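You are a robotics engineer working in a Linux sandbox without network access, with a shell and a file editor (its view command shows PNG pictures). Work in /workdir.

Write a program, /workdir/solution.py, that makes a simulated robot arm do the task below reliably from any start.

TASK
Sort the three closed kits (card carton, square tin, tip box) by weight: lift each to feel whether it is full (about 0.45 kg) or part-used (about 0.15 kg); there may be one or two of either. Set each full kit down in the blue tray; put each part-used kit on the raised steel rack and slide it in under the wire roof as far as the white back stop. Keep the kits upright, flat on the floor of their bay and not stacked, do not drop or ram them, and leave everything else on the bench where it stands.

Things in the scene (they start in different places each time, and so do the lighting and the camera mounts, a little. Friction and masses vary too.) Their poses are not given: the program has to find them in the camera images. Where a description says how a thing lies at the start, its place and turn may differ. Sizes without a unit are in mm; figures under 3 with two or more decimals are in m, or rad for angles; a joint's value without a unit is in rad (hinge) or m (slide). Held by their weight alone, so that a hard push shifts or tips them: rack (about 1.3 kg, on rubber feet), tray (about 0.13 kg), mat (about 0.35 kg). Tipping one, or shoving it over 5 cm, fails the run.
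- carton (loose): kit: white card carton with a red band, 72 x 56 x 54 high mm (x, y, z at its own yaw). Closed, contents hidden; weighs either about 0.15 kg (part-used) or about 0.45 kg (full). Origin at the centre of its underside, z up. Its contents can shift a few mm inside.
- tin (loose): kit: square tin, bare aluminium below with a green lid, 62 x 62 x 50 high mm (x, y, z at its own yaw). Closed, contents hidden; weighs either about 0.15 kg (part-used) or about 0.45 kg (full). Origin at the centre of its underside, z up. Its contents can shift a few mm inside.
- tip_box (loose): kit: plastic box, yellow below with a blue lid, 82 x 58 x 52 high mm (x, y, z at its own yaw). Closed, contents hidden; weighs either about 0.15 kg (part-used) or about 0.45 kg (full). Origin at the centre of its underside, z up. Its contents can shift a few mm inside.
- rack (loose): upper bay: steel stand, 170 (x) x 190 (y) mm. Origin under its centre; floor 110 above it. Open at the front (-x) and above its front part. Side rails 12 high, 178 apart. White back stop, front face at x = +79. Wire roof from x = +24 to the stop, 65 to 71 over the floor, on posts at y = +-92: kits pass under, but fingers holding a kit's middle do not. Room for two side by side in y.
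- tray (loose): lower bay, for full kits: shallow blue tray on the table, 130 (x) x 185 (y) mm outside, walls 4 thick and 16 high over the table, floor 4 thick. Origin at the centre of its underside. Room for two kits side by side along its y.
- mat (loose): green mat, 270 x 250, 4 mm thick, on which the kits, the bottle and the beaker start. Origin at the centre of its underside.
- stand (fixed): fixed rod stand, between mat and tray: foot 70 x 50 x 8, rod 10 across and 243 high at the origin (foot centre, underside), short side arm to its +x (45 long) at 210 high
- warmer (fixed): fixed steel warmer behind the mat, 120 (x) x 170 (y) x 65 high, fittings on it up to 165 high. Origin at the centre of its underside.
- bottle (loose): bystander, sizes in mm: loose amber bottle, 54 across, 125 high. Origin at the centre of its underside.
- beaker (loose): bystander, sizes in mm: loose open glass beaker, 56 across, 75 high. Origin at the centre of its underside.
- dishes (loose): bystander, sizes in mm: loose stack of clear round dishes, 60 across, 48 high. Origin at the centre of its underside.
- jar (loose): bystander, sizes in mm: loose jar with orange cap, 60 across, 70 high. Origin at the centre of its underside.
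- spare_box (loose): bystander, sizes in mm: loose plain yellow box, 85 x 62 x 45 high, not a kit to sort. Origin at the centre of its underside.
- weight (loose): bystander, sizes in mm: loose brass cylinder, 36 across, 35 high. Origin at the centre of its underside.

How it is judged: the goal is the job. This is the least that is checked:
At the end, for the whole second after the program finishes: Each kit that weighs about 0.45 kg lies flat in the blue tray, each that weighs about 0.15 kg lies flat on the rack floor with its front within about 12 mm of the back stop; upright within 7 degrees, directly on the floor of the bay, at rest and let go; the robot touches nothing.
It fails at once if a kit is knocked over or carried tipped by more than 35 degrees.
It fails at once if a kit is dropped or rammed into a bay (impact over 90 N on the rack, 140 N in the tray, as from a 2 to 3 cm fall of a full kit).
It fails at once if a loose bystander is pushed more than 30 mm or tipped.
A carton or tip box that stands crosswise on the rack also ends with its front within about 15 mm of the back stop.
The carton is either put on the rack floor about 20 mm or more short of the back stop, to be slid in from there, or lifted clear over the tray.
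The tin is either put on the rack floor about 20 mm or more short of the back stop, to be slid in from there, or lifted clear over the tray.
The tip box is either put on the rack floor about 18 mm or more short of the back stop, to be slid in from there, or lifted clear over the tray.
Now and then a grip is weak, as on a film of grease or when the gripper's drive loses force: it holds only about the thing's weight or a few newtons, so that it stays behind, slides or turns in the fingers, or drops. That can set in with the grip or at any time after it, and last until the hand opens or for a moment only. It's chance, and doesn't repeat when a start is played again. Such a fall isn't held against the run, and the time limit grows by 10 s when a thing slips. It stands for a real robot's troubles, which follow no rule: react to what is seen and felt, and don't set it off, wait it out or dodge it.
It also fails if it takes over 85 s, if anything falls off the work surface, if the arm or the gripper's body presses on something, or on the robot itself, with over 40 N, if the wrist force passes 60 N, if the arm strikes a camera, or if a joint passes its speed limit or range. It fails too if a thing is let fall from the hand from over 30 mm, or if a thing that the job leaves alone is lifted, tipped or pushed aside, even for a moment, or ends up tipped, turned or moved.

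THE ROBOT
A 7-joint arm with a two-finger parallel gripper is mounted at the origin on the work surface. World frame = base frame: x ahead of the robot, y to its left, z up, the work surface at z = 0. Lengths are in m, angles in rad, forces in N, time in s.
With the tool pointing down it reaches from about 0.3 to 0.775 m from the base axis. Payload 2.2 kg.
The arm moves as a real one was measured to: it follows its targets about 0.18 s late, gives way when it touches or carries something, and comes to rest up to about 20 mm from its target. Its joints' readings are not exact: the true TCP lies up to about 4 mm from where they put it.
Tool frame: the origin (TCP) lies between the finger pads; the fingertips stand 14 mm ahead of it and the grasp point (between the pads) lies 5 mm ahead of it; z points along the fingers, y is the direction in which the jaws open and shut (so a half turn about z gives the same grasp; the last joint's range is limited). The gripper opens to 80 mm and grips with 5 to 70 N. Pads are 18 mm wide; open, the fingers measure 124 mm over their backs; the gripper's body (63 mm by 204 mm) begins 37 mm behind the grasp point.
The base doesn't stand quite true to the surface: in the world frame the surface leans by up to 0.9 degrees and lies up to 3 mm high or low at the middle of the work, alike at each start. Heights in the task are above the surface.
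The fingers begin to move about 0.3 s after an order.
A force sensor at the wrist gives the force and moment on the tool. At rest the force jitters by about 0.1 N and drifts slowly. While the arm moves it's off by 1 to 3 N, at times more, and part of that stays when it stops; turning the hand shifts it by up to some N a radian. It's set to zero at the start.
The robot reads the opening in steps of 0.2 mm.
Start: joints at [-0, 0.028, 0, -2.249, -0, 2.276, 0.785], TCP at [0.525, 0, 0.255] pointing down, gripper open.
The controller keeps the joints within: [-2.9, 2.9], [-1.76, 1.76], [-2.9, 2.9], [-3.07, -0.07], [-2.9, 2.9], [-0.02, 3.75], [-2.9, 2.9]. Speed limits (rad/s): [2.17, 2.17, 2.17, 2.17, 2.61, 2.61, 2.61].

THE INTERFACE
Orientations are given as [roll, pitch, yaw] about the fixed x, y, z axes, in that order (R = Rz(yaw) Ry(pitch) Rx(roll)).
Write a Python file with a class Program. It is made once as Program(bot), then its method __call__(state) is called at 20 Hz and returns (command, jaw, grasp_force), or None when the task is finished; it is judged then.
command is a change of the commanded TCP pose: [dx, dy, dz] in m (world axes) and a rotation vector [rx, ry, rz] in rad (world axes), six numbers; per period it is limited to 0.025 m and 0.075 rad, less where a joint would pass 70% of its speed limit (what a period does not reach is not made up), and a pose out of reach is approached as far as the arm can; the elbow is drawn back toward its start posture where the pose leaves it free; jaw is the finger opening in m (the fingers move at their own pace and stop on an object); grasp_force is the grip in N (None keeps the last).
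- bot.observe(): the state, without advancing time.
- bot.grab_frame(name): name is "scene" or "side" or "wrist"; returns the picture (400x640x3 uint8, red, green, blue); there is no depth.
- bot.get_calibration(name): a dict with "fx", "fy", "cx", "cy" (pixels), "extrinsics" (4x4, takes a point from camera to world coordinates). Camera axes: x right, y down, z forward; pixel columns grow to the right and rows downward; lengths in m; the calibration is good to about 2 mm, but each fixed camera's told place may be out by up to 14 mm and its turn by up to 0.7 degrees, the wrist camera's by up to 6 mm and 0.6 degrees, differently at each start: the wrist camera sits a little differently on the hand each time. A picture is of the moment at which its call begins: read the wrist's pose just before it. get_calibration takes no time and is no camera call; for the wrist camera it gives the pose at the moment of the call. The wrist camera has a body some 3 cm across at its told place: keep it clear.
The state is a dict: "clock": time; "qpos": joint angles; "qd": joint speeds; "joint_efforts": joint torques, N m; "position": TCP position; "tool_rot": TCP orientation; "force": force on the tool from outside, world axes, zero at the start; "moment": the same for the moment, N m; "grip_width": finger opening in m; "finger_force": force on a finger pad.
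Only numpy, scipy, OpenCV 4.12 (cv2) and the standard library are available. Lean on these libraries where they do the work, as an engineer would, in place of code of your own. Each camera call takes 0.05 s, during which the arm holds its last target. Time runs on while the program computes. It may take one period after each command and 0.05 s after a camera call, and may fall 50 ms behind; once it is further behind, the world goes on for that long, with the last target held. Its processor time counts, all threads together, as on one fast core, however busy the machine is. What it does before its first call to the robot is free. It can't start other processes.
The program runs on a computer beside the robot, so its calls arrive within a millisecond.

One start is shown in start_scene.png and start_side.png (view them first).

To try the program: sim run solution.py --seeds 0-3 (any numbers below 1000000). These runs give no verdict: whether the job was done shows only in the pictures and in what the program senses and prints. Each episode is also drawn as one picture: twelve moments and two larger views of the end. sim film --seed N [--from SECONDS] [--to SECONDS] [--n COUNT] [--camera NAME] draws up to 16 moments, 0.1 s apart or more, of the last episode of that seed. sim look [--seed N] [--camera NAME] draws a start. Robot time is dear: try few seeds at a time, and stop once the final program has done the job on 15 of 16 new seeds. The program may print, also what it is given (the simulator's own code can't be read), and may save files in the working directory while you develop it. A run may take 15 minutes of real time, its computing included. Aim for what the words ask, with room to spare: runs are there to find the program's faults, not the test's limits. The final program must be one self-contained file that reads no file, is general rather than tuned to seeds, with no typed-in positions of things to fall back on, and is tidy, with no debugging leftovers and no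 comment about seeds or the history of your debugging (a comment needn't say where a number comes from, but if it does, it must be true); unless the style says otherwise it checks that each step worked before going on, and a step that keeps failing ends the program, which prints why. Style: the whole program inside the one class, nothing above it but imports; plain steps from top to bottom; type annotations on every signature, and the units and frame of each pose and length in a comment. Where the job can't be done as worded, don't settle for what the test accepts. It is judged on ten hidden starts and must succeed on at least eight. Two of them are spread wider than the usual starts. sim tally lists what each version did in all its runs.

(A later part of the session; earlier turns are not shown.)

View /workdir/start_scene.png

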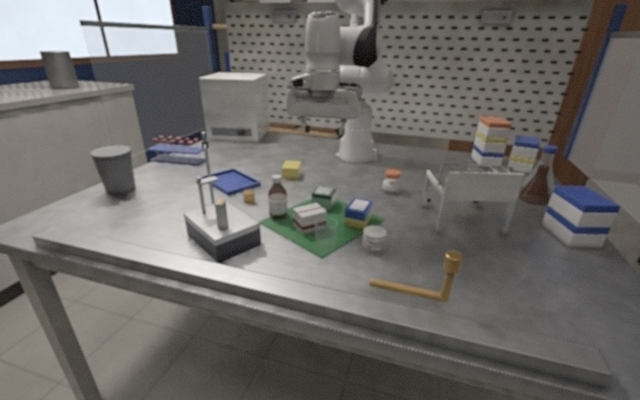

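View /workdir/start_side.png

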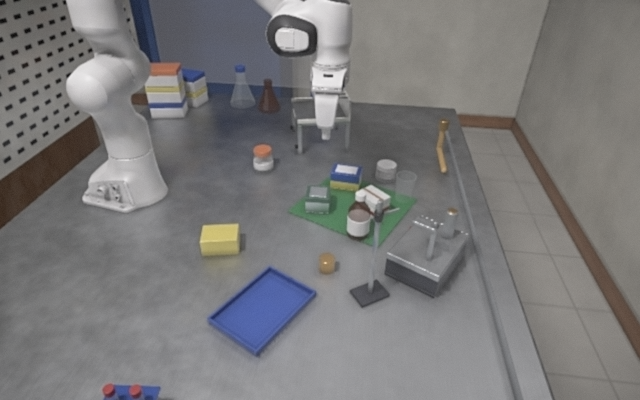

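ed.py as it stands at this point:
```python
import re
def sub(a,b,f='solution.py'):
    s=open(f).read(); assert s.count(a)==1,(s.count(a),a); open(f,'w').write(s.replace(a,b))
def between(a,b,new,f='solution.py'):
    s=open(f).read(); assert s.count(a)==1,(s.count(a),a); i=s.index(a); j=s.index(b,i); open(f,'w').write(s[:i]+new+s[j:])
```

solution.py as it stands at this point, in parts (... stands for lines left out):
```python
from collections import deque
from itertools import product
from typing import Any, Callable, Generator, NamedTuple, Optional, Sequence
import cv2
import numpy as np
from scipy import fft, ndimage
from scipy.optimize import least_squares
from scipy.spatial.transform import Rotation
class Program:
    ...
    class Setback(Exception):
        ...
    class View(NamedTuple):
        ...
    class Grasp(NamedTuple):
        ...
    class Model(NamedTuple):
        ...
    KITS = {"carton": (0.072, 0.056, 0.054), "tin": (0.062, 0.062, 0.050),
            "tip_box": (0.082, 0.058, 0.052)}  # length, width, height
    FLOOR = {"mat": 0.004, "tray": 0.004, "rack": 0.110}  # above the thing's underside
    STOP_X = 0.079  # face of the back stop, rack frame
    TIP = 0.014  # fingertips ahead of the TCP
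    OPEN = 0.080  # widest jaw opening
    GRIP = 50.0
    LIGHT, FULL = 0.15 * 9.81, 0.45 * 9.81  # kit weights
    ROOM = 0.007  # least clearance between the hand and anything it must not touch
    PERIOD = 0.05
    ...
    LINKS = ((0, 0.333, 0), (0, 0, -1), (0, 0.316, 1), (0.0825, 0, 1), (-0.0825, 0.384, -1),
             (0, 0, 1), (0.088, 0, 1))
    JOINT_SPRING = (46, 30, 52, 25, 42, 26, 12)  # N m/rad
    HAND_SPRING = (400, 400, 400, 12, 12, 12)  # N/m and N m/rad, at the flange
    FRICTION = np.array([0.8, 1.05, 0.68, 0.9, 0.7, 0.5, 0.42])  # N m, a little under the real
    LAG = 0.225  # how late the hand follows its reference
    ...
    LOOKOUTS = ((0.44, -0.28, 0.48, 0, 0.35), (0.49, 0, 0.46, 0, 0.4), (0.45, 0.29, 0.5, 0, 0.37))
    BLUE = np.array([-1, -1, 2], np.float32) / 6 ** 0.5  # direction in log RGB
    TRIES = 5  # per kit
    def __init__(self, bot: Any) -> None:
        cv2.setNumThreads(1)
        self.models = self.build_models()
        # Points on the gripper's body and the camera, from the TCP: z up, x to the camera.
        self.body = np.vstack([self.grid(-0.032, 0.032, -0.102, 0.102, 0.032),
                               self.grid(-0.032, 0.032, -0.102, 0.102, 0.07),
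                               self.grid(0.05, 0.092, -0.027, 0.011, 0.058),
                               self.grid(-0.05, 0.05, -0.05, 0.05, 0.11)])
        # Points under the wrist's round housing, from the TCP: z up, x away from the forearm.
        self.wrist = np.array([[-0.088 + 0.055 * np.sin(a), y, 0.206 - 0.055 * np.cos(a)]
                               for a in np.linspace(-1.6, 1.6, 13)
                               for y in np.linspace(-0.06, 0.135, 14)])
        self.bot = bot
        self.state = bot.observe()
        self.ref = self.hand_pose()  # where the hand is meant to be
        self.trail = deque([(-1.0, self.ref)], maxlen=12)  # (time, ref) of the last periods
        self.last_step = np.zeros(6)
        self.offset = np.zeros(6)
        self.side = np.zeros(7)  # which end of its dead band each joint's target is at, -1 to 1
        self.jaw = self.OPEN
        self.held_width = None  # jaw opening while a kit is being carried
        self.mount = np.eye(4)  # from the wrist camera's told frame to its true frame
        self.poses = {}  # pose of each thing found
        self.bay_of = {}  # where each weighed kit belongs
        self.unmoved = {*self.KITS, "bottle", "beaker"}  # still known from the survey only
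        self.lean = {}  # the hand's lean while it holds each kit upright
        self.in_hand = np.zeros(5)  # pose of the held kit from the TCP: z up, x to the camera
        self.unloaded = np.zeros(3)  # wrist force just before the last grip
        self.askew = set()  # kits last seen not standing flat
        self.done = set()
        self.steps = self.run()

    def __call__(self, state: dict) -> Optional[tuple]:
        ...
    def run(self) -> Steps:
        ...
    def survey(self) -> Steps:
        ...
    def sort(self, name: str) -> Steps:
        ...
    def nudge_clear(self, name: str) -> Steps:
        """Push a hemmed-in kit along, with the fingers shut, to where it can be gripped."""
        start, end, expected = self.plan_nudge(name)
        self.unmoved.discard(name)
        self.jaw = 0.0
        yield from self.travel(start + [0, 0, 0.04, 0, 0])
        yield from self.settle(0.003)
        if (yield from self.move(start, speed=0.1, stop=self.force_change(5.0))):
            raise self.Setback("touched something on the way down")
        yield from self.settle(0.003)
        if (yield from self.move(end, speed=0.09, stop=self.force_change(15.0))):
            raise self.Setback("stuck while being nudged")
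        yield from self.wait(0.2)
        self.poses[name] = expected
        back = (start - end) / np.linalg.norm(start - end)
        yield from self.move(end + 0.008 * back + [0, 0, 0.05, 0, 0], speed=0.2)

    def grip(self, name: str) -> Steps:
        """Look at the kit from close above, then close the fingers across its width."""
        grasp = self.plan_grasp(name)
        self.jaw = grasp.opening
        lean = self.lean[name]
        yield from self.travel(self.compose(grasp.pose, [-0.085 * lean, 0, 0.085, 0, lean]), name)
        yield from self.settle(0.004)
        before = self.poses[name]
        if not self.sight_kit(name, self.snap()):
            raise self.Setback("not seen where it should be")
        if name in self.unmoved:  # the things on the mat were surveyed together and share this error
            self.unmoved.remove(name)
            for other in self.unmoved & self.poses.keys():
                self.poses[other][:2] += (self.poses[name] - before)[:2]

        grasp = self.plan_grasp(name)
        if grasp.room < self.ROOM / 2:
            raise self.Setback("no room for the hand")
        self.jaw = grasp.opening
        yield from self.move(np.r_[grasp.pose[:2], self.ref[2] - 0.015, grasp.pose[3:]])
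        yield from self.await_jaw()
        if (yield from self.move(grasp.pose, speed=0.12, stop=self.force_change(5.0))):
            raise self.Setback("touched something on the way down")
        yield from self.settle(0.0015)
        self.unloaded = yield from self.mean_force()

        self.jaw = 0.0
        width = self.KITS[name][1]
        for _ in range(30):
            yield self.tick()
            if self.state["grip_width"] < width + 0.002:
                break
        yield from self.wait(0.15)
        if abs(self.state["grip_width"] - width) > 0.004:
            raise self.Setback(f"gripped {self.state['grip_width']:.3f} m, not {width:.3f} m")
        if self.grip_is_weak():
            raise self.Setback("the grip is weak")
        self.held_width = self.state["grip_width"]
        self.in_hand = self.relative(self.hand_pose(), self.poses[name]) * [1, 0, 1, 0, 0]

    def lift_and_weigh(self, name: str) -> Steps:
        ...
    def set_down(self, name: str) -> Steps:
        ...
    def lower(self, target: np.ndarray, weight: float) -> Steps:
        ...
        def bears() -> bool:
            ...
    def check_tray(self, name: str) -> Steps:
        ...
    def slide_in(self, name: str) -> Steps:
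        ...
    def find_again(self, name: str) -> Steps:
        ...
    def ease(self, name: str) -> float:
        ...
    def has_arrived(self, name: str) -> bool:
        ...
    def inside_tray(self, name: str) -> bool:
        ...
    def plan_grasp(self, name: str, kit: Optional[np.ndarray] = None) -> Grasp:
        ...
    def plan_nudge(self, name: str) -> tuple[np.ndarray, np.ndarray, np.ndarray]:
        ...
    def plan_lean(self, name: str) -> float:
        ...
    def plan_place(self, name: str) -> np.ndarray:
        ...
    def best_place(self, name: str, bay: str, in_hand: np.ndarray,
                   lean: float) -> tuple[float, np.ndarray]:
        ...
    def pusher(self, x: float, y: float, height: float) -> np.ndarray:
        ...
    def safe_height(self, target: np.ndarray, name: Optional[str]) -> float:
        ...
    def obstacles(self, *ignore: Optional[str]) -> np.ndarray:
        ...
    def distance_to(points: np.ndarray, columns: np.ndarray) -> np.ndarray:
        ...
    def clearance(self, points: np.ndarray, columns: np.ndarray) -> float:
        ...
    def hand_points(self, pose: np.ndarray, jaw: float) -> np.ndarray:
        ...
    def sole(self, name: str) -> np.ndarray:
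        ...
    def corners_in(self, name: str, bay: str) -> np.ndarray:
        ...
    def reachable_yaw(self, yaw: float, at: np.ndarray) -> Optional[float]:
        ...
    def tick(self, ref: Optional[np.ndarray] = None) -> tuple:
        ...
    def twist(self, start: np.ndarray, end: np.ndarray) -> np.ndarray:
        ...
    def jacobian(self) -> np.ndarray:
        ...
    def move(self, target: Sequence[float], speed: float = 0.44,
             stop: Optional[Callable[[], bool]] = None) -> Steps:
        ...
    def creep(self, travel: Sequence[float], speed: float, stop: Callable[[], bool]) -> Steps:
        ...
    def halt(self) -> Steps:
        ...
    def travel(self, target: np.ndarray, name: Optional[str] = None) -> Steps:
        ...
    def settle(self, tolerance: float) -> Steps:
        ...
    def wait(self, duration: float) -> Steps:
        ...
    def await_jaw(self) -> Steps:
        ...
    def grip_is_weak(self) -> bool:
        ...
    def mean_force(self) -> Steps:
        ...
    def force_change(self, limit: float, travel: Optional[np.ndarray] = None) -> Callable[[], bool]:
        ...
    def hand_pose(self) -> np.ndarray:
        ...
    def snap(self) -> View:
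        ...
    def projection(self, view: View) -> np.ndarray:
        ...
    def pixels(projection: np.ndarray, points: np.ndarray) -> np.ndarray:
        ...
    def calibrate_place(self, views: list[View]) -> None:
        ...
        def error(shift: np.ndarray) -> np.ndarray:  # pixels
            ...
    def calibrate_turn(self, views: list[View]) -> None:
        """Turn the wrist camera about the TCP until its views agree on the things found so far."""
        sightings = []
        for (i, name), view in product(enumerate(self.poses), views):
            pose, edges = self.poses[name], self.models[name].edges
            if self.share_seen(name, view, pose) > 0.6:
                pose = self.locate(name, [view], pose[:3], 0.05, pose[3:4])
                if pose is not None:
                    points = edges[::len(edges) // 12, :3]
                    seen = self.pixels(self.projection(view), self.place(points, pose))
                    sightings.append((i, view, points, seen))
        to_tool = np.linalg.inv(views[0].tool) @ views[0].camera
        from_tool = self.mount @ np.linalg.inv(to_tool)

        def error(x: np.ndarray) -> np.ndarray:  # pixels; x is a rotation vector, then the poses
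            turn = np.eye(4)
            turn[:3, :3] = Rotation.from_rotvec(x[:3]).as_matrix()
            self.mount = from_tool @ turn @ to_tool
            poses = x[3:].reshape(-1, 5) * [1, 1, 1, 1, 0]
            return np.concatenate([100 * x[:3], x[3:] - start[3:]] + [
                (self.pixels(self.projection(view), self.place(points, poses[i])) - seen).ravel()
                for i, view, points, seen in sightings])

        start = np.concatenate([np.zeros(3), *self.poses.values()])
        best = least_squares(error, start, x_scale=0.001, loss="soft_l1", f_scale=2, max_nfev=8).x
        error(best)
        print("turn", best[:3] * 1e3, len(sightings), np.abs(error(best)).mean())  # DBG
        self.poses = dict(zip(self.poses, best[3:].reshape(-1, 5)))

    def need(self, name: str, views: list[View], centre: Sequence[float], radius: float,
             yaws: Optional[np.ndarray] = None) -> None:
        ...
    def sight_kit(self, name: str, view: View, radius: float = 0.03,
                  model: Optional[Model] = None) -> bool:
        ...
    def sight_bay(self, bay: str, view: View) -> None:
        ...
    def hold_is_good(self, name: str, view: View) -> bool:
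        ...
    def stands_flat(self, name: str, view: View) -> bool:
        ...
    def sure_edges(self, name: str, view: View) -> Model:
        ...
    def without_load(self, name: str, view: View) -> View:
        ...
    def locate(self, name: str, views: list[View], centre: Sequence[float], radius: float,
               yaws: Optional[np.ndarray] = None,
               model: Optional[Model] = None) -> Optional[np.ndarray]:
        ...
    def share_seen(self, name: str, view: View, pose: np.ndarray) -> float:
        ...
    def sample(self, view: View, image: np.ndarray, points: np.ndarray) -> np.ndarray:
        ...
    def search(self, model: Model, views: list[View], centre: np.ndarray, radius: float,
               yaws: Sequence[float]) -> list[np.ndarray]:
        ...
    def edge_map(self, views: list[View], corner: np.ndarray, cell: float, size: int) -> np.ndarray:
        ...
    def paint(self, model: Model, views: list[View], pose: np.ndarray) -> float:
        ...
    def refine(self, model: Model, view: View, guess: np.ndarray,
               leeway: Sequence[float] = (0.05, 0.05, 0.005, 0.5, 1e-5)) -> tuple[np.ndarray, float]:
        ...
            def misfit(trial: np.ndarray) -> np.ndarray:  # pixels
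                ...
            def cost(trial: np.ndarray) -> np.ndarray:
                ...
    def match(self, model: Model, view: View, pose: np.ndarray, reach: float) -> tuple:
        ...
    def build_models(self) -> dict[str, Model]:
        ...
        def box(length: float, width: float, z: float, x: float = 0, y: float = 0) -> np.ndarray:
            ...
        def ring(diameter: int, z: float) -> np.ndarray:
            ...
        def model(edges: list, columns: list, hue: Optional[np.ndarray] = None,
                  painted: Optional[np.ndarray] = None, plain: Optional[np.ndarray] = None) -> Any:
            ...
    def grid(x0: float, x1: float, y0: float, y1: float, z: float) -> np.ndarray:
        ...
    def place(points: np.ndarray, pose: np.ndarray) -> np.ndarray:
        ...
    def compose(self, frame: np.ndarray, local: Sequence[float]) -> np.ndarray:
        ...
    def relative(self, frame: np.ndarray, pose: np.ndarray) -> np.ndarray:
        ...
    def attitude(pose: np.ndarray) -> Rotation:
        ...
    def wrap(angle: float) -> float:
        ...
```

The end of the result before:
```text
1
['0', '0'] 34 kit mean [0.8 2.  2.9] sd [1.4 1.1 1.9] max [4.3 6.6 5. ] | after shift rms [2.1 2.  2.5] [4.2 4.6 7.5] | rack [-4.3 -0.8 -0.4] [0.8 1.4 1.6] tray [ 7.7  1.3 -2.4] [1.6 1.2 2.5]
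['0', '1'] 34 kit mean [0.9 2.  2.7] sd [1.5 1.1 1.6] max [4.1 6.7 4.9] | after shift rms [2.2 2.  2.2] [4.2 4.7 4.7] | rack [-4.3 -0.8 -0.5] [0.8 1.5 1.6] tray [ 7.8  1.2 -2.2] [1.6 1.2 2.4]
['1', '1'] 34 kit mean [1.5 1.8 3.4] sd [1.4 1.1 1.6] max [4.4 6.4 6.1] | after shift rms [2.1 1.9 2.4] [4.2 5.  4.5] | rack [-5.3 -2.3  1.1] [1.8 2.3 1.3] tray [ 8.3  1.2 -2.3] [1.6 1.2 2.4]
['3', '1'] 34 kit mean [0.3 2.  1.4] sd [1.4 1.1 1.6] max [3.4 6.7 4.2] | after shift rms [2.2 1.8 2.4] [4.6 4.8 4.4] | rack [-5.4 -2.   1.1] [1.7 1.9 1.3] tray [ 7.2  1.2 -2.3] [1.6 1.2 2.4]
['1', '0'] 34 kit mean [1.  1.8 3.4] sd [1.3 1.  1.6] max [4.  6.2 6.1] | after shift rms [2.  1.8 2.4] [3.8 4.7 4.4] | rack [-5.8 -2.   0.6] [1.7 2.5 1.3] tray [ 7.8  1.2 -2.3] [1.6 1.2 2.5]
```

```bash
cd /workdir && cat > e7.py <<'E'
from ed import *
import re
sub('''                pose = self.locate(name, [view], pose[:3], 0.05, pose[3:4])
''','''                model = self.sure_edges(name, view) if name in self.KITS else None
                pose = self.locate(name, [view], pose[:3], 0.05, pose[3:4], model)
''')
between('''        if name in self.unmoved:''','''
        grasp = self.plan_grasp(name)
        if grasp.room''','')
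sub('''        before = self.poses[name]
''','')
s=open('solution.py').read()
s=''.join(l for l in s.splitlines(True) if 'self.unmoved' not in l)
open('solution.py','w').write(s)
E
python3 e7.py; cp solution.py sol_v4_dbg.py; sed -i '/# DBG/d' solution.py; awk 'length>100{print FILENAME": "FNR": "length}' solution.py; sed -n 1,520p solution.py
```

```text
solution.py: 500: 102
solution.py: 542: 108
solution.py: 604: 103
solution.py: 867: 103
solution.py: 885: 101
solution.py: 954: 101
solution.py: 961: 101
solution.py: 968: 101
solution.py: 986: 101
solution.py: 1003: 103
from collections import deque
from itertools import product
from typing import Any, Callable, Generator, NamedTuple, Optional, Sequence

import cv2
import numpy as np
from scipy import fft, ndimage
from scipy.optimize import least_squares
from scipy.spatial.transform import Rotation


class Program:
    """Weigh three kits; set the full ones in the tray and slide the others onto the rack.

    Lengths are in m, angles in rad, forces in N and times in s, unless a comment says mm.
    A pose is [x, y, z, yaw, lean] in the world frame. For a thing it is the centre of its
    underside. For the hand it is the TCP; at yaw 0 the wrist camera is on the +x side, at
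    lean 0 the fingers point down, and a positive lean swings them toward the camera's side.
    """

    Steps = Generator[tuple, None, Any]  # yields one (command, jaw, force) per period

    class Setback(Exception):
        """A step did not work; the kit is to be found again and tried anew."""

    class View(NamedTuple):
        colour: np.ndarray  # log RGB picture with its chroma stretched
        clear: np.ndarray  # 1 where the fingers do not hide the scene
        lens: np.ndarray  # 3x3 camera matrix, pixels
        camera: np.ndarray  # 4x4, told camera frame to world
        tool: np.ndarray  # 4x4, tool frame to world

    class Grasp(NamedTuple):
        room: float  # clearance of the open hand
        opening: float
        pose: np.ndarray

    class Model(NamedTuple):
        edges: np.ndarray  # rows [x, y, z, tangent x, tangent y], own frame
        columns: np.ndarray  # solid parts, rows [x, y, half x, half y, rounding, top], own frame
        hue: Optional[np.ndarray] = None  # telltale colour: RGB direction / least contrast
        painted: Optional[np.ndarray] = None  # points that have this colour, own frame
        plain: Optional[np.ndarray] = None  # points that have not, own frame

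    KITS = {"carton": (0.072, 0.056, 0.054), "tin": (0.062, 0.062, 0.050),
            "tip_box": (0.082, 0.058, 0.052)}  # length, width, height
    FLOOR = {"mat": 0.004, "tray": 0.004, "rack": 0.110}  # above the thing's underside
    STOP_X = 0.079  # face of the back stop, rack frame
    TIP = 0.014  # fingertips ahead of the TCP
    OPEN = 0.080  # widest jaw opening
    GRIP = 50.0
    LIGHT, FULL = 0.15 * 9.81, 0.45 * 9.81  # kit weights
    ROOM = 0.007  # least clearance between the hand and anything it must not touch
    PERIOD = 0.05
    # Denavit-Hartenberg rows of the arm: a, d, and the link's twist in quarter turns.
    LINKS = ((0, 0.333, 0), (0, 0, -1), (0, 0.316, 1), (0.0825, 0, 1), (-0.0825, 0.384, -1),
             (0, 0, 1), (0.088, 0, 1))
    JOINT_SPRING = (46, 30, 52, 25, 42, 26, 12)  # N m/rad
    HAND_SPRING = (400, 400, 400, 12, 12, 12)  # N/m and N m/rad, at the flange
    FRICTION = np.array([0.8, 1.05, 0.68, 0.9, 0.7, 0.5, 0.42])  # N m, a little under the real
    LAG = 0.225  # how late the hand follows its reference
    # Hand poses from which the wrist camera sees the right, middle and left of the reach.
    LOOKOUTS = ((0.44, -0.28, 0.48, 0, 0.35), (0.49, 0, 0.46, 0, 0.4), (0.45, 0.29, 0.5, 0, 0.37))
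    BLUE = np.array([-1, -1, 2], np.float32) / 6 ** 0.5  # direction in log RGB
    TRIES = 5  # per kit

    def __init__(self, bot: Any) -> None:
        cv2.setNumThreads(1)
        self.models = self.build_models()
        # Points on the gripper's body and the camera, from the TCP: z up, x to the camera.
        self.body = np.vstack([self.grid(-0.032, 0.032, -0.102, 0.102, 0.032),
                               self.grid(-0.032, 0.032, -0.102, 0.102, 0.07),
                               self.grid(0.05, 0.092, -0.027, 0.011, 0.058),
                               self.grid(-0.05, 0.05, -0.05, 0.05, 0.11)])
        # Points under the wrist's round housing, from the TCP: z up, x away from the forearm.
        self.wrist = np.array([[-0.088 + 0.055 * np.sin(a), y, 0.206 - 0.055 * np.cos(a)]
                               for a in np.linspace(-1.6, 1.6, 13)
                               for y in np.linspace(-0.06, 0.135, 14)])
        self.bot = bot
        self.state = bot.observe()
        self.ref = self.hand_pose()  # where the hand is meant to be
        self.trail = deque([(-1.0, self.ref)], maxlen=12)  # (time, ref) of the last periods
        self.last_step = np.zeros(6)
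        self.offset = np.zeros(6)
        self.side = np.zeros(7)  # which end of its dead band each joint's target is at, -1 to 1
        self.jaw = self.OPEN
        self.held_width = None  # jaw opening while a kit is being carried
        self.mount = np.eye(4)  # from the wrist camera's told frame to its true frame
        self.poses = {}  # pose of each thing found
        self.bay_of = {}  # where each weighed kit belongs
        self.lean = {}  # the hand's lean while it holds each kit upright
        self.in_hand = np.zeros(5)  # pose of the held kit from the TCP: z up, x to the camera
        self.unloaded = np.zeros(3)  # wrist force just before the last grip
        self.askew = set()  # kits last seen not standing flat
        self.done = set()
        self.steps = self.run()

    def __call__(self, state: dict) -> Optional[tuple]:
        self.state = state
        return next(self.steps, None)

    # ------------------------------------------------------------------ the job

    def run(self) -> Steps:
        """Survey the bench, then sort the kits one by one, the most accessible first."""
        tries = dict.fromkeys(self.KITS, 0)
        try:
            yield from self.survey()
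            while len(self.done) < len(self.KITS):
                self.lean = {n: self.plan_lean(n) for n in self.KITS if n not in self.done}
                name = max(self.lean, key=self.ease)
                try:
                    yield from self.sort(name)
                    self.done.add(name)
                    print(f"{name}: in the {self.bay_of[name]} at {self.state['clock']:.1f} s")
                except self.Setback as why:
                    print(f"{name}: {why}")
                    tries[name] += 1
                    if tries[name] == self.TRIES:
                        raise RuntimeError(f"the {name} failed {self.TRIES} times") from why
                    yield from self.find_again(name)
        except RuntimeError as why:
            print(f"stopped: {why}")

    def survey(self) -> Steps:
        """Look over the reachable bench from above and find everything that matters."""
        views = [self.snap()]
        for pose in self.LOOKOUTS:
            yield from self.move(pose)
            yield from self.wait(0.2)
            views.append(self.snap())
        self.calibrate_place(views)
        start, right, ahead, left = views
        views = [ahead, right, left, start]

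        # Search areas are circles in the world frame, each with the yaws to try.
        self.need("rack", [left, ahead], [0.50, 0.33, 0.0], 0.26, np.arange(-0.8, 1.2, 0.05))
        rack = self.poses["rack"]
        if self.share_seen("rack", left, rack) < 0.8:
            yield from self.move(self.compose(rack, [-0.03, 0, 0.42, 0, 0.25]))
            yield from self.wait(0.2)
            views.append(self.snap())
            self.need("rack", views[-1:], rack[:3], 0.08, rack[3] + np.arange(-0.2, 0.2, 0.04))
        self.need("mat", views[:3], [0.52, -0.02, 0.0], 0.22, np.arange(-1.6, 1.6, 0.08))
        middle = self.poses["mat"][:3] * [1, 1, 0]
        on_mat = middle + [0, 0, self.FLOOR["mat"]]
        for name in self.KITS:
            self.need(name, views[:4], on_mat, 0.18)
        self.calibrate_turn(views)

        self.need("tray", [right, ahead], [0.46, -0.36, 0.0], 0.26)
        self.need("bottle", views[:4], on_mat, 0.18)
        self.need("stand", views[:2], (middle + self.poses["tray"][:3]) * [0.5, 0.5, 0], 0.28,
                  np.arange(-1.5, 1.6, 0.1))
        for name, centre, radius, yaws in (
                ("beaker", on_mat, 0.18, None), ("jar", middle, 0.34, None),
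                ("spare_box", middle, 0.34, None),
                ("warmer", middle + [0.24, 0, 0], 0.3, np.arange(-1, 1, 0.08))):
            pose = self.locate(name, views[:3], centre, radius, yaws)
            if pose is not None:  # out of sight, it is also out of the way
                self.poses[name] = pose

    def sort(self, name: str) -> Steps:
        """Take one kit from wherever it stands to where it belongs."""
        if not self.has_arrived(name):
            if self.plan_grasp(name).room < self.ROOM:
                yield from self.nudge_clear(name)
            yield from self.grip(name)
            yield from self.lift_and_weigh(name)
            yield from self.set_down(name)
        if self.bay_of[name] == "rack":
            yield from self.slide_in(name)
        else:
            yield from self.check_tray(name)

    def nudge_clear(self, name: str) -> Steps:
        """Push a hemmed-in kit along, with the fingers shut, to where it can be gripped."""
        start, end, expected = self.plan_nudge(name)
        self.jaw = 0.0
        yield from self.travel(start + [0, 0, 0.04, 0, 0])
        yield from self.settle(0.003)
        if (yield from self.move(start, speed=0.1, stop=self.force_change(5.0))):
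            raise self.Setback("touched something on the way down")
        yield from self.settle(0.003)
        if (yield from self.move(end, speed=0.09, stop=self.force_change(15.0))):
            raise self.Setback("stuck while being nudged")
        yield from self.wait(0.2)
        self.poses[name] = expected
        back = (start - end) / np.linalg.norm(start - end)
        yield from self.move(end + 0.008 * back + [0, 0, 0.05, 0, 0], speed=0.2)

    def grip(self, name: str) -> Steps:
        """Look at the kit from close above, then close the fingers across its width."""
        grasp = self.plan_grasp(name)
        self.jaw = grasp.opening
        lean = self.lean[name]
        yield from self.travel(self.compose(grasp.pose, [-0.085 * lean, 0, 0.085, 0, lean]), name)
        yield from self.settle(0.004)
        if not self.sight_kit(name, self.snap()):
            raise self.Setback("not seen where it should be")

        grasp = self.plan_grasp(name)
        if grasp.room < self.ROOM / 2:
            raise self.Setback("no room for the hand")
        self.jaw = grasp.opening
        yield from self.move(np.r_[grasp.pose[:2], self.ref[2] - 0.015, grasp.pose[3:]])
        yield from self.await_jaw()
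        if (yield from self.move(grasp.pose, speed=0.12, stop=self.force_change(5.0))):
            raise self.Setback("touched something on the way down")
        yield from self.settle(0.0015)
        self.unloaded = yield from self.mean_force()

        self.jaw = 0.0
        width = self.KITS[name][1]
        for _ in range(30):
            yield self.tick()
            if self.state["grip_width"] < width + 0.002:
                break
        yield from self.wait(0.15)
        if abs(self.state["grip_width"] - width) > 0.004:
            raise self.Setback(f"gripped {self.state['grip_width']:.3f} m, not {width:.3f} m")
        if self.grip_is_weak():
            raise self.Setback("the grip is weak")
        self.held_width = self.state["grip_width"]
        self.in_hand = self.relative(self.hand_pose(), self.poses[name]) * [1, 0, 1, 0, 0]

    def lift_and_weigh(self, name: str) -> Steps:
        """Lift the gripped kit just clear and pick its bay; put it back if the hold is poor."""
        front = self.corners_in(name, "rack")[:, 0].max()
        if self.poses[name][2] > self.FLOOR["rack"] / 2 and front > 0.014:  # from under the roof
            back = self.compose(self.poses["rack"], [0.008 - front, 0, 0.004, 0, 0])
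            yield from self.move(self.ref + back - self.poses["rack"] * [1, 1, 1, 1, 0], speed=0.08)
        rest = self.ref
        weak = yield from self.move(rest + [0, 0, 0.04, 0, 0], speed=0.1, stop=self.grip_is_weak)
        if not weak:
            yield from self.wait(0.4)
            weight = (self.unloaded - (yield from self.mean_force()))[2]
            print(f"{name}: weighs {weight:.2f} N")
            full = weight > (self.LIGHT + self.FULL) / 2
            clear_cut = abs(weight - (self.LIGHT + self.FULL) / 2) > 0.5 and weight > self.LIGHT / 4
            if self.hold_is_good(name, self.snap()) and (clear_cut or name in self.bay_of):
                if clear_cut:
                    self.bay_of[name] = "tray" if full else "rack"
                return
        yield from self.move(rest, speed=0.05, stop=self.force_change(self.FULL + 3.0))
        yield from self.wait(0.2)
        raise self.Setback("put back: poorly held, or its weight unclear")

    def set_down(self, name: str) -> Steps:
        """Carry the held kit to a free place in its bay, lower it until it bears, and let go."""
        bay = self.bay_of[name]
        hover = self.plan_place(name) + [0, 0, 0.095, 0, 0]
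        side = self.relative(self.poses[bay], hover)
        middle = self.compose(self.poses[bay], side * [1, 0, 1, 1, 1])  # sees both ends of the bay
        middle[3] = hover[3]
        if self.clearance(self.hand_points(middle, self.OPEN), self.obstacles(name)) > 0.02:
            hover = middle
        yield from self.travel(hover, name)
        yield from self.settle(0.005)
        view = self.snap()
        good = self.hold_is_good(name, view)
        self.sight_bay(bay, self.without_load(name, view))
        target = self.plan_place(name)
        yield from self.move(target + [0, 0, 0.03, 0, 0], speed=0.2)
        yield from self.settle(0.003)
        touched = yield from self.lower(target, self.FULL if bay == "tray" else self.LIGHT)
        self.poses[name] = self.compose(self.hand_pose(), self.in_hand)
        if not (good and touched and self.ref[2] < target[2] + 0.01):
            raise self.Setback("not set down as planned")
        self.held_width = None
        self.jaw = self.KITS[name][1] + (0.009 if bay == "tray" else 0.016)
        yield from self.await_jaw()

    def lower(self, target: np.ndarray, weight: float) -> Steps:
        """Lower the held kit to about the target; True once something bears its weight."""
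        hanging = self.state["force"][2]

        def bears() -> bool:
            return self.state["force"][2] - hanging > weight + 1.5

        if self.ref[2] > target[2] + 0.006:
            if (yield from self.move(target + [0, 0, 0.006, 0, 0], speed=0.055, stop=bears)):
                return True
        return (yield from self.creep([0, 0, -0.018], 0.02, bears))

    def check_tray(self, name: str) -> Steps:
        """Withdraw upward and see that the kit stands flat inside the tray's walls."""
        above = self.poses[name][2] + 0.18
        if self.ref[2] < above - 0.1:
            yield from self.move(self.ref + [0, 0, 0.04, 0, 0], speed=0.12)
        yield from self.move(np.r_[self.poses[name][:2], above, self.ref[3:]])
        yield from self.wait(0.2)
        view = self.snap()
        self.sight_bay("tray", view)
        if not (self.sight_kit(name, view) and self.stands_flat(name, view)
                and self.inside_tray(name)):
            raise self.Setback("not seen flat inside the tray's walls")

    def slide_in(self, name: str) -> Steps:
        """Push the kit from the rack's open front to the back stop and see that it got there."""
        length = self.KITS[name][0]
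        corners = self.corners_in(name, "rack")
        rear, y = corners[:, 0].min(), corners[:, 1].mean()
        goal = self.STOP_X - length  # where its rear face should end, rack frame

        behind = self.pusher(rear - 0.012, y, 0.028)
        if self.ref[2] < behind[2] + 0.04:  # the open fingers are still beside the kit
            yield from self.move(np.r_[behind[:2], self.ref[2] + 0.008, behind[3], behind[4] / 2])
            self.jaw = 0.022
        else:
            self.jaw = 0.022
            yield from self.travel(behind + [0, 0, 0.04, 0, 0])
        if (yield from self.move(behind, speed=0.12, stop=self.force_change(5.0))):
            raise self.Setback("touched something on the way down")
        yield from self.await_jaw()
        yield from self.settle(0.003)

        at_stop = self.pusher(goal, y, 0.028)
        felt = yield from self.move(self.pusher(goal - 0.008, y, 0.028), speed=0.08,
                                    stop=self.force_change(4.0))
        if not felt:
            yield from self.wait(0.2)
            rest = (self.pusher(goal + 0.008, y, 0.028) - self.ref)[:3]
            felt = yield from self.creep(rest, 0.014, self.force_change(1.8, rest))
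        gap = self.relative(self.ref, at_stop)[0]  # as far as the hand can tell
        self.poses[name] = self.compose(self.poses["rack"],
                                        [goal - gap + length / 2, y, self.FLOOR["rack"], 0, 0])
        yield from self.move(self.pusher(goal - gap - 0.025, y, 0.036))
        self.jaw = self.OPEN
        yield from self.move(self.pusher(goal - gap - 0.025, y, 0.15))
        yield from self.wait(0.25)

        view = self.snap()
        self.sight_bay("rack", view)
        model = self.models[name]  # without its front end, which is lost against the stop
        model = model._replace(edges=model.edges[model.edges[:, 0] < length / 2 - 0.015], hue=None)
        if self.sight_kit(name, view, 0.014, model):
            gap = self.STOP_X - np.sort(self.corners_in(name, "rack")[:, 0])[-2]
        elif not felt:
            raise self.Setback("neither seen nor felt at the back stop")
        if gap > 0.007:
            raise self.Setback(f"{gap:.3f} m short of the back stop")

    def find_again(self, name: str) -> Steps:
        """Let go, withdraw upward and search for the kit: first here, then all over the bench."""
        x, y = self.state["position"][:2]
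        self.held_width = None
        self.last_step = np.zeros(6)
        if self.state["finger_force"] > 0.5 and self.state["grip_width"] > 0.04:
            self.jaw = min(self.state["grip_width"] + 0.012, self.OPEN)
            yield from self.await_jaw()
        yield from self.move(self.ref + [0, 0, 0.05, 0, 0], speed=0.2)
        self.jaw = self.OPEN
        height = max(self.ref[2] + 0.1, 0.25)
        for pose in ([x, y, height, *self.ref[3:]], [x, y, 0.46, 0.0, 0.2], *self.LOOKOUTS):
            yield from self.move(pose)
            yield from self.wait(0.25)
            view = self.snap()
            for z in (self.FLOOR["mat"], self.poses["rack"][2] + self.FLOOR["rack"]):
                found = self.locate(name, [view], [*pose[:2], z], 0.6 * pose[2])
                if found is not None:
                    self.poses[name] = found
                    self.stands_flat(name, view)
                    return
        raise RuntimeError(f"cannot find the {name} standing upright")

    # ------------------------------------------------------------------ planning

    def ease(self, name: str) -> float:
        """Rank a kit: those with room for the hand first, and of those the nearest."""
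        distance = np.linalg.norm(self.poses[name][:2] - self.ref[:2])
        return float(self.plan_grasp(name).room >= self.ROOM) - distance

    def has_arrived(self, name: str) -> bool:
        """Whether a weighed kit already stands in its bay, in line and leaving room for another."""
        if name not in self.bay_of:
            return False
        bay, (length, width, _) = self.bay_of[name], self.KITS[name]
        x, y, z, yaw, _ = self.relative(self.poses[bay], self.poses[name])
        if abs(z - self.FLOOR[bay]) > 0.02 or name in self.askew:
            return False
        corners = self.corners_in(name, bay)
        last = any(self.bay_of[other] == bay for other in self.done)
        aside = last or corners[:, 1].min() > 0.005 or corners[:, 1].max() < -0.005
        if bay == "tray":
            return aside and self.inside_tray(name)
        turn = np.pi / 2 if length == width else np.pi
        in_line = abs((yaw + turn / 2) % turn - turn / 2) < 0.2
        return aside and in_line and -0.06 < x < self.STOP_X and abs(corners[:, 1]).max() < 0.089

    def inside_tray(self, name: str) -> bool:
        """Whether all of the kit's corners are within the tray's walls."""
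        return bool(np.all(abs(self.corners_in(name, "tray")) < [0.062, 0.0895]))

    def plan_grasp(self, name: str, kit: Optional[np.ndarray] = None) -> Grasp:
        """The best grasp across the kit's width (with the kit at pose `kit`, if given)."""
        kit = self.poses[name] if kit is None else kit
        length, width, height = self.KITS[name]
        columns = self.obstacles(name)
        columns = columns[self.distance_to(kit[None], columns)[:, 0] < 0.22]
        options = []
        for turn in np.arange(0, 2 * np.pi, np.pi / 2 if length == width else np.pi):
            yaw = self.reachable_yaw(kit[3] + turn, kit)
            if yaw is None:
                continue
            # Fingertips `depth` below the kit's top and `shift` along it from its middle.
            for depth, shift, opening in product((0.024, 0.017), (0, 0.006, -0.006),
                                                 (self.OPEN, width + 0.012)):
                pose = self.compose(np.r_[kit[:3], yaw, 0],
                                    [shift, 0, height - depth + self.TIP, 0, self.lean[name]])
                room = self.clearance(self.hand_points(pose, opening), columns)
                merit = min(room, 0.014) + 0.4 * (depth - abs(shift) + opening) - 0.002 * abs(yaw)
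                options.append((room >= self.ROOM, merit, self.Grasp(room, opening, pose)))
        return max(options, key=lambda option: option[:2])[2]

    def plan_nudge(self, name: str) -> tuple[np.ndarray, np.ndarray, np.ndarray]:
        """The best straight push that frees the kit: the hand's start and end, the kit's end."""
        kit, size = self.poses[name], self.KITS[name]
        columns = self.obstacles(name)
        beside = columns[self.distance_to(kit[None], columns)[:, 0] > 0]  # not what it stands on
        options = []
        for side in range(4):
            heading = kit[3] + side * np.pi / 2
            along = np.array([np.cos(heading), np.sin(heading), 0, 0, 0])
            freeing = []  # (distance, room for the kit and for the grasp that follows)
            for distance in (0.02, 0.035, 0.05, 0.07, 0.09, 0.11, 0.13):
                room = self.clearance(self.place(self.sole(name), kit + distance * along), beside)
                if room < self.ROOM:
                    break
                room = min(room, self.plan_grasp(name, kit + distance * along).room)
                if room >= self.ROOM:
                    freeing.append((distance, room))
                if room >= 3 * self.ROOM:
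                    break
            for (distance, room), turn in product(freeing, np.arange(24) * np.pi / 12):
                yaw = self.reachable_yaw(heading - turn, kit)
                if yaw is None:
                    continue
                # The foremost point of the shut fingers starts 0.010 short of the kit's face.
                foremost = np.sign(np.round([np.cos(turn), np.sin(turn)], 3)) * [0.009, 0.020]
                start = self.compose(np.r_[kit[:3], yaw, 0], [*-foremost, 0.035 + self.TIP, 0, 0])
                start -= (size[side % 2] / 2 + 0.010) * along
                end, moved = start + (distance + 0.010) * along, kit + distance * along
                hand = [self.hand_points(pose, 0.0) for pose in np.linspace(start, end, 6)]
                gap = self.clearance(np.vstack(hand), columns)
                # A flat push, with the back of a finger, turns the kit least.
                merit = (min(gap, 0.02) + 0.3 * min(room, 0.02) - 0.008 * abs(np.cos(turn))
                         - 0.03 * distance - 0.002 * abs(yaw)
                         - 0.05 * np.linalg.norm(moved[:2] - self.poses["mat"][:2]))
                if gap >= 0.002:
                    options.append((merit, start, end, moved))
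        if not options:
            raise RuntimeError(f"no room to grip or to nudge the {name}")
        return max(options, key=lambda option: option[0])[1:]

    def plan_lean(self, name: str) -> float:
        """Lean to grip with: none, unless the stand would then be in the way at the tray."""
        if self.bay_of.get(name) == "rack" or sum(self.bay_of[n] == "tray" for n in self.done) == 2:
            return 0.0
        in_hand = np.array([0, 0, 0.010 - self.KITS[name][2], 0, 0])
        upright, aslant = (self.best_place(name, "tray", in_hand, lean)[0] for lean in (0.0, 0.35))
        return 0.35 if upright < min(self.ROOM, aslant) else 0.0

    def plan_place(self, name: str) -> np.ndarray:
        """Hand pose that stands the held kit in its bay."""
        room, pose = self.best_place(name, self.bay_of[name], self.in_hand, self.lean[name])
        if room < -0.002:
            raise RuntimeError(f"no room to set the {name} down in the {self.bay_of[name]}")
        return pose

    def best_place(self, name: str, bay: str, in_hand: np.ndarray,
                   lean: float) -> tuple[float, np.ndarray]:
        """Clearance and hand pose for standing a kit so held in the freer half of a bay."""
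        length, width, _ = self.KITS[name]
        columns = self.obstacles(name, bay)
        if bay == "tray":  # spots are x, y and yaw in the bay's frame; 0.012 from an end wall
            spots = [(share * (0.051 - along / 2), side * (0.077 - across / 2), yaw + flip)
                     for along, across, yaw in ((length, width, 0), (width, length, np.pi / 2))
                     for share, side, flip in product((0, 0.5, -0.5, 1, -1), (1, -1), (0, np.pi))]
        else:  # 0.014 from a rail, with its front just short of the roof
            spots = [(0.008 - length / 2, side * (0.075 - width / 2), 0) for side in (1, -1)]
        options = []
        for x, y, turn in spots:
            kit = self.compose(self.poses[bay], [x, y, self.FLOOR[bay], turn, 0])
            yaw = self.reachable_yaw(kit[3], kit)
            if yaw is None:
                continue
            pose = self.compose(np.r_[kit[:3], yaw, 0], [*-in_hand[:4], lean])
            points = [self.hand_points(pose, width + 0.01), self.place(self.sole(name), kit)]
            if bay == "rack":  # the way to the back stop must be free too
                points.append(self.place(self.sole(name) + [0.07, 0, 0], kit))
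            room = self.clearance(np.vstack(points), columns)
            merit = (min(room, 0.02) - 0.3 * abs(x) - 0.012 * abs(np.sin(turn))
                     - 0.002 * abs(yaw - self.poses[bay][3])
                     - 0.01 * np.linalg.norm(pose[:2] - self.ref[:2]))
            options.append((room >= self.ROOM, merit, room, pose))
        return max(options, key=lambda option: option[:2])[2:]

    def pusher(self, x: float, y: float, height: float) -> np.ndarray:
        """Hand pose with the fingertips' leading edge at x, y (rack frame), this high over its floor.

        The hand leans back to keep its body from under the roof, but less near the robot's base,
        where the elbow cannot fold any further.
        """
        pose = self.compose(self.poses["rack"], [x, y, self.FLOOR["rack"] + height, 0, 0])
        lean = np.clip(6 * (np.hypot(*pose[:2]) - 0.33), 0.1, 0.48)
        c, s = np.cos(lean), np.sin(lean)
        return self.compose(pose, [-0.009 * c - self.TIP * s, 0, self.TIP * c - 0.009 * s, 0, lean])

    def safe_height(self, target: np.ndarray, name: Optional[str]) -> float:
        """Lowest TCP height at which the hand and its load can go straight to the target."""
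        path = np.linspace(self.ref, target, 16) * [1, 1, 0, 1, 1]
        points = [self.hand_points(pose, self.OPEN) for pose in path]
        if self.held_width:
            points += [self.place(self.sole(name), self.compose(pose, self.in_hand))
                       for pose in path]
        points = np.vstack(points)
        height = 0.09 - points[:, 2].min()  # over the low things that were not looked for
        for column in self.obstacles(name):
            near = self.distance_to(points, column[None])[0] < 0.03
```

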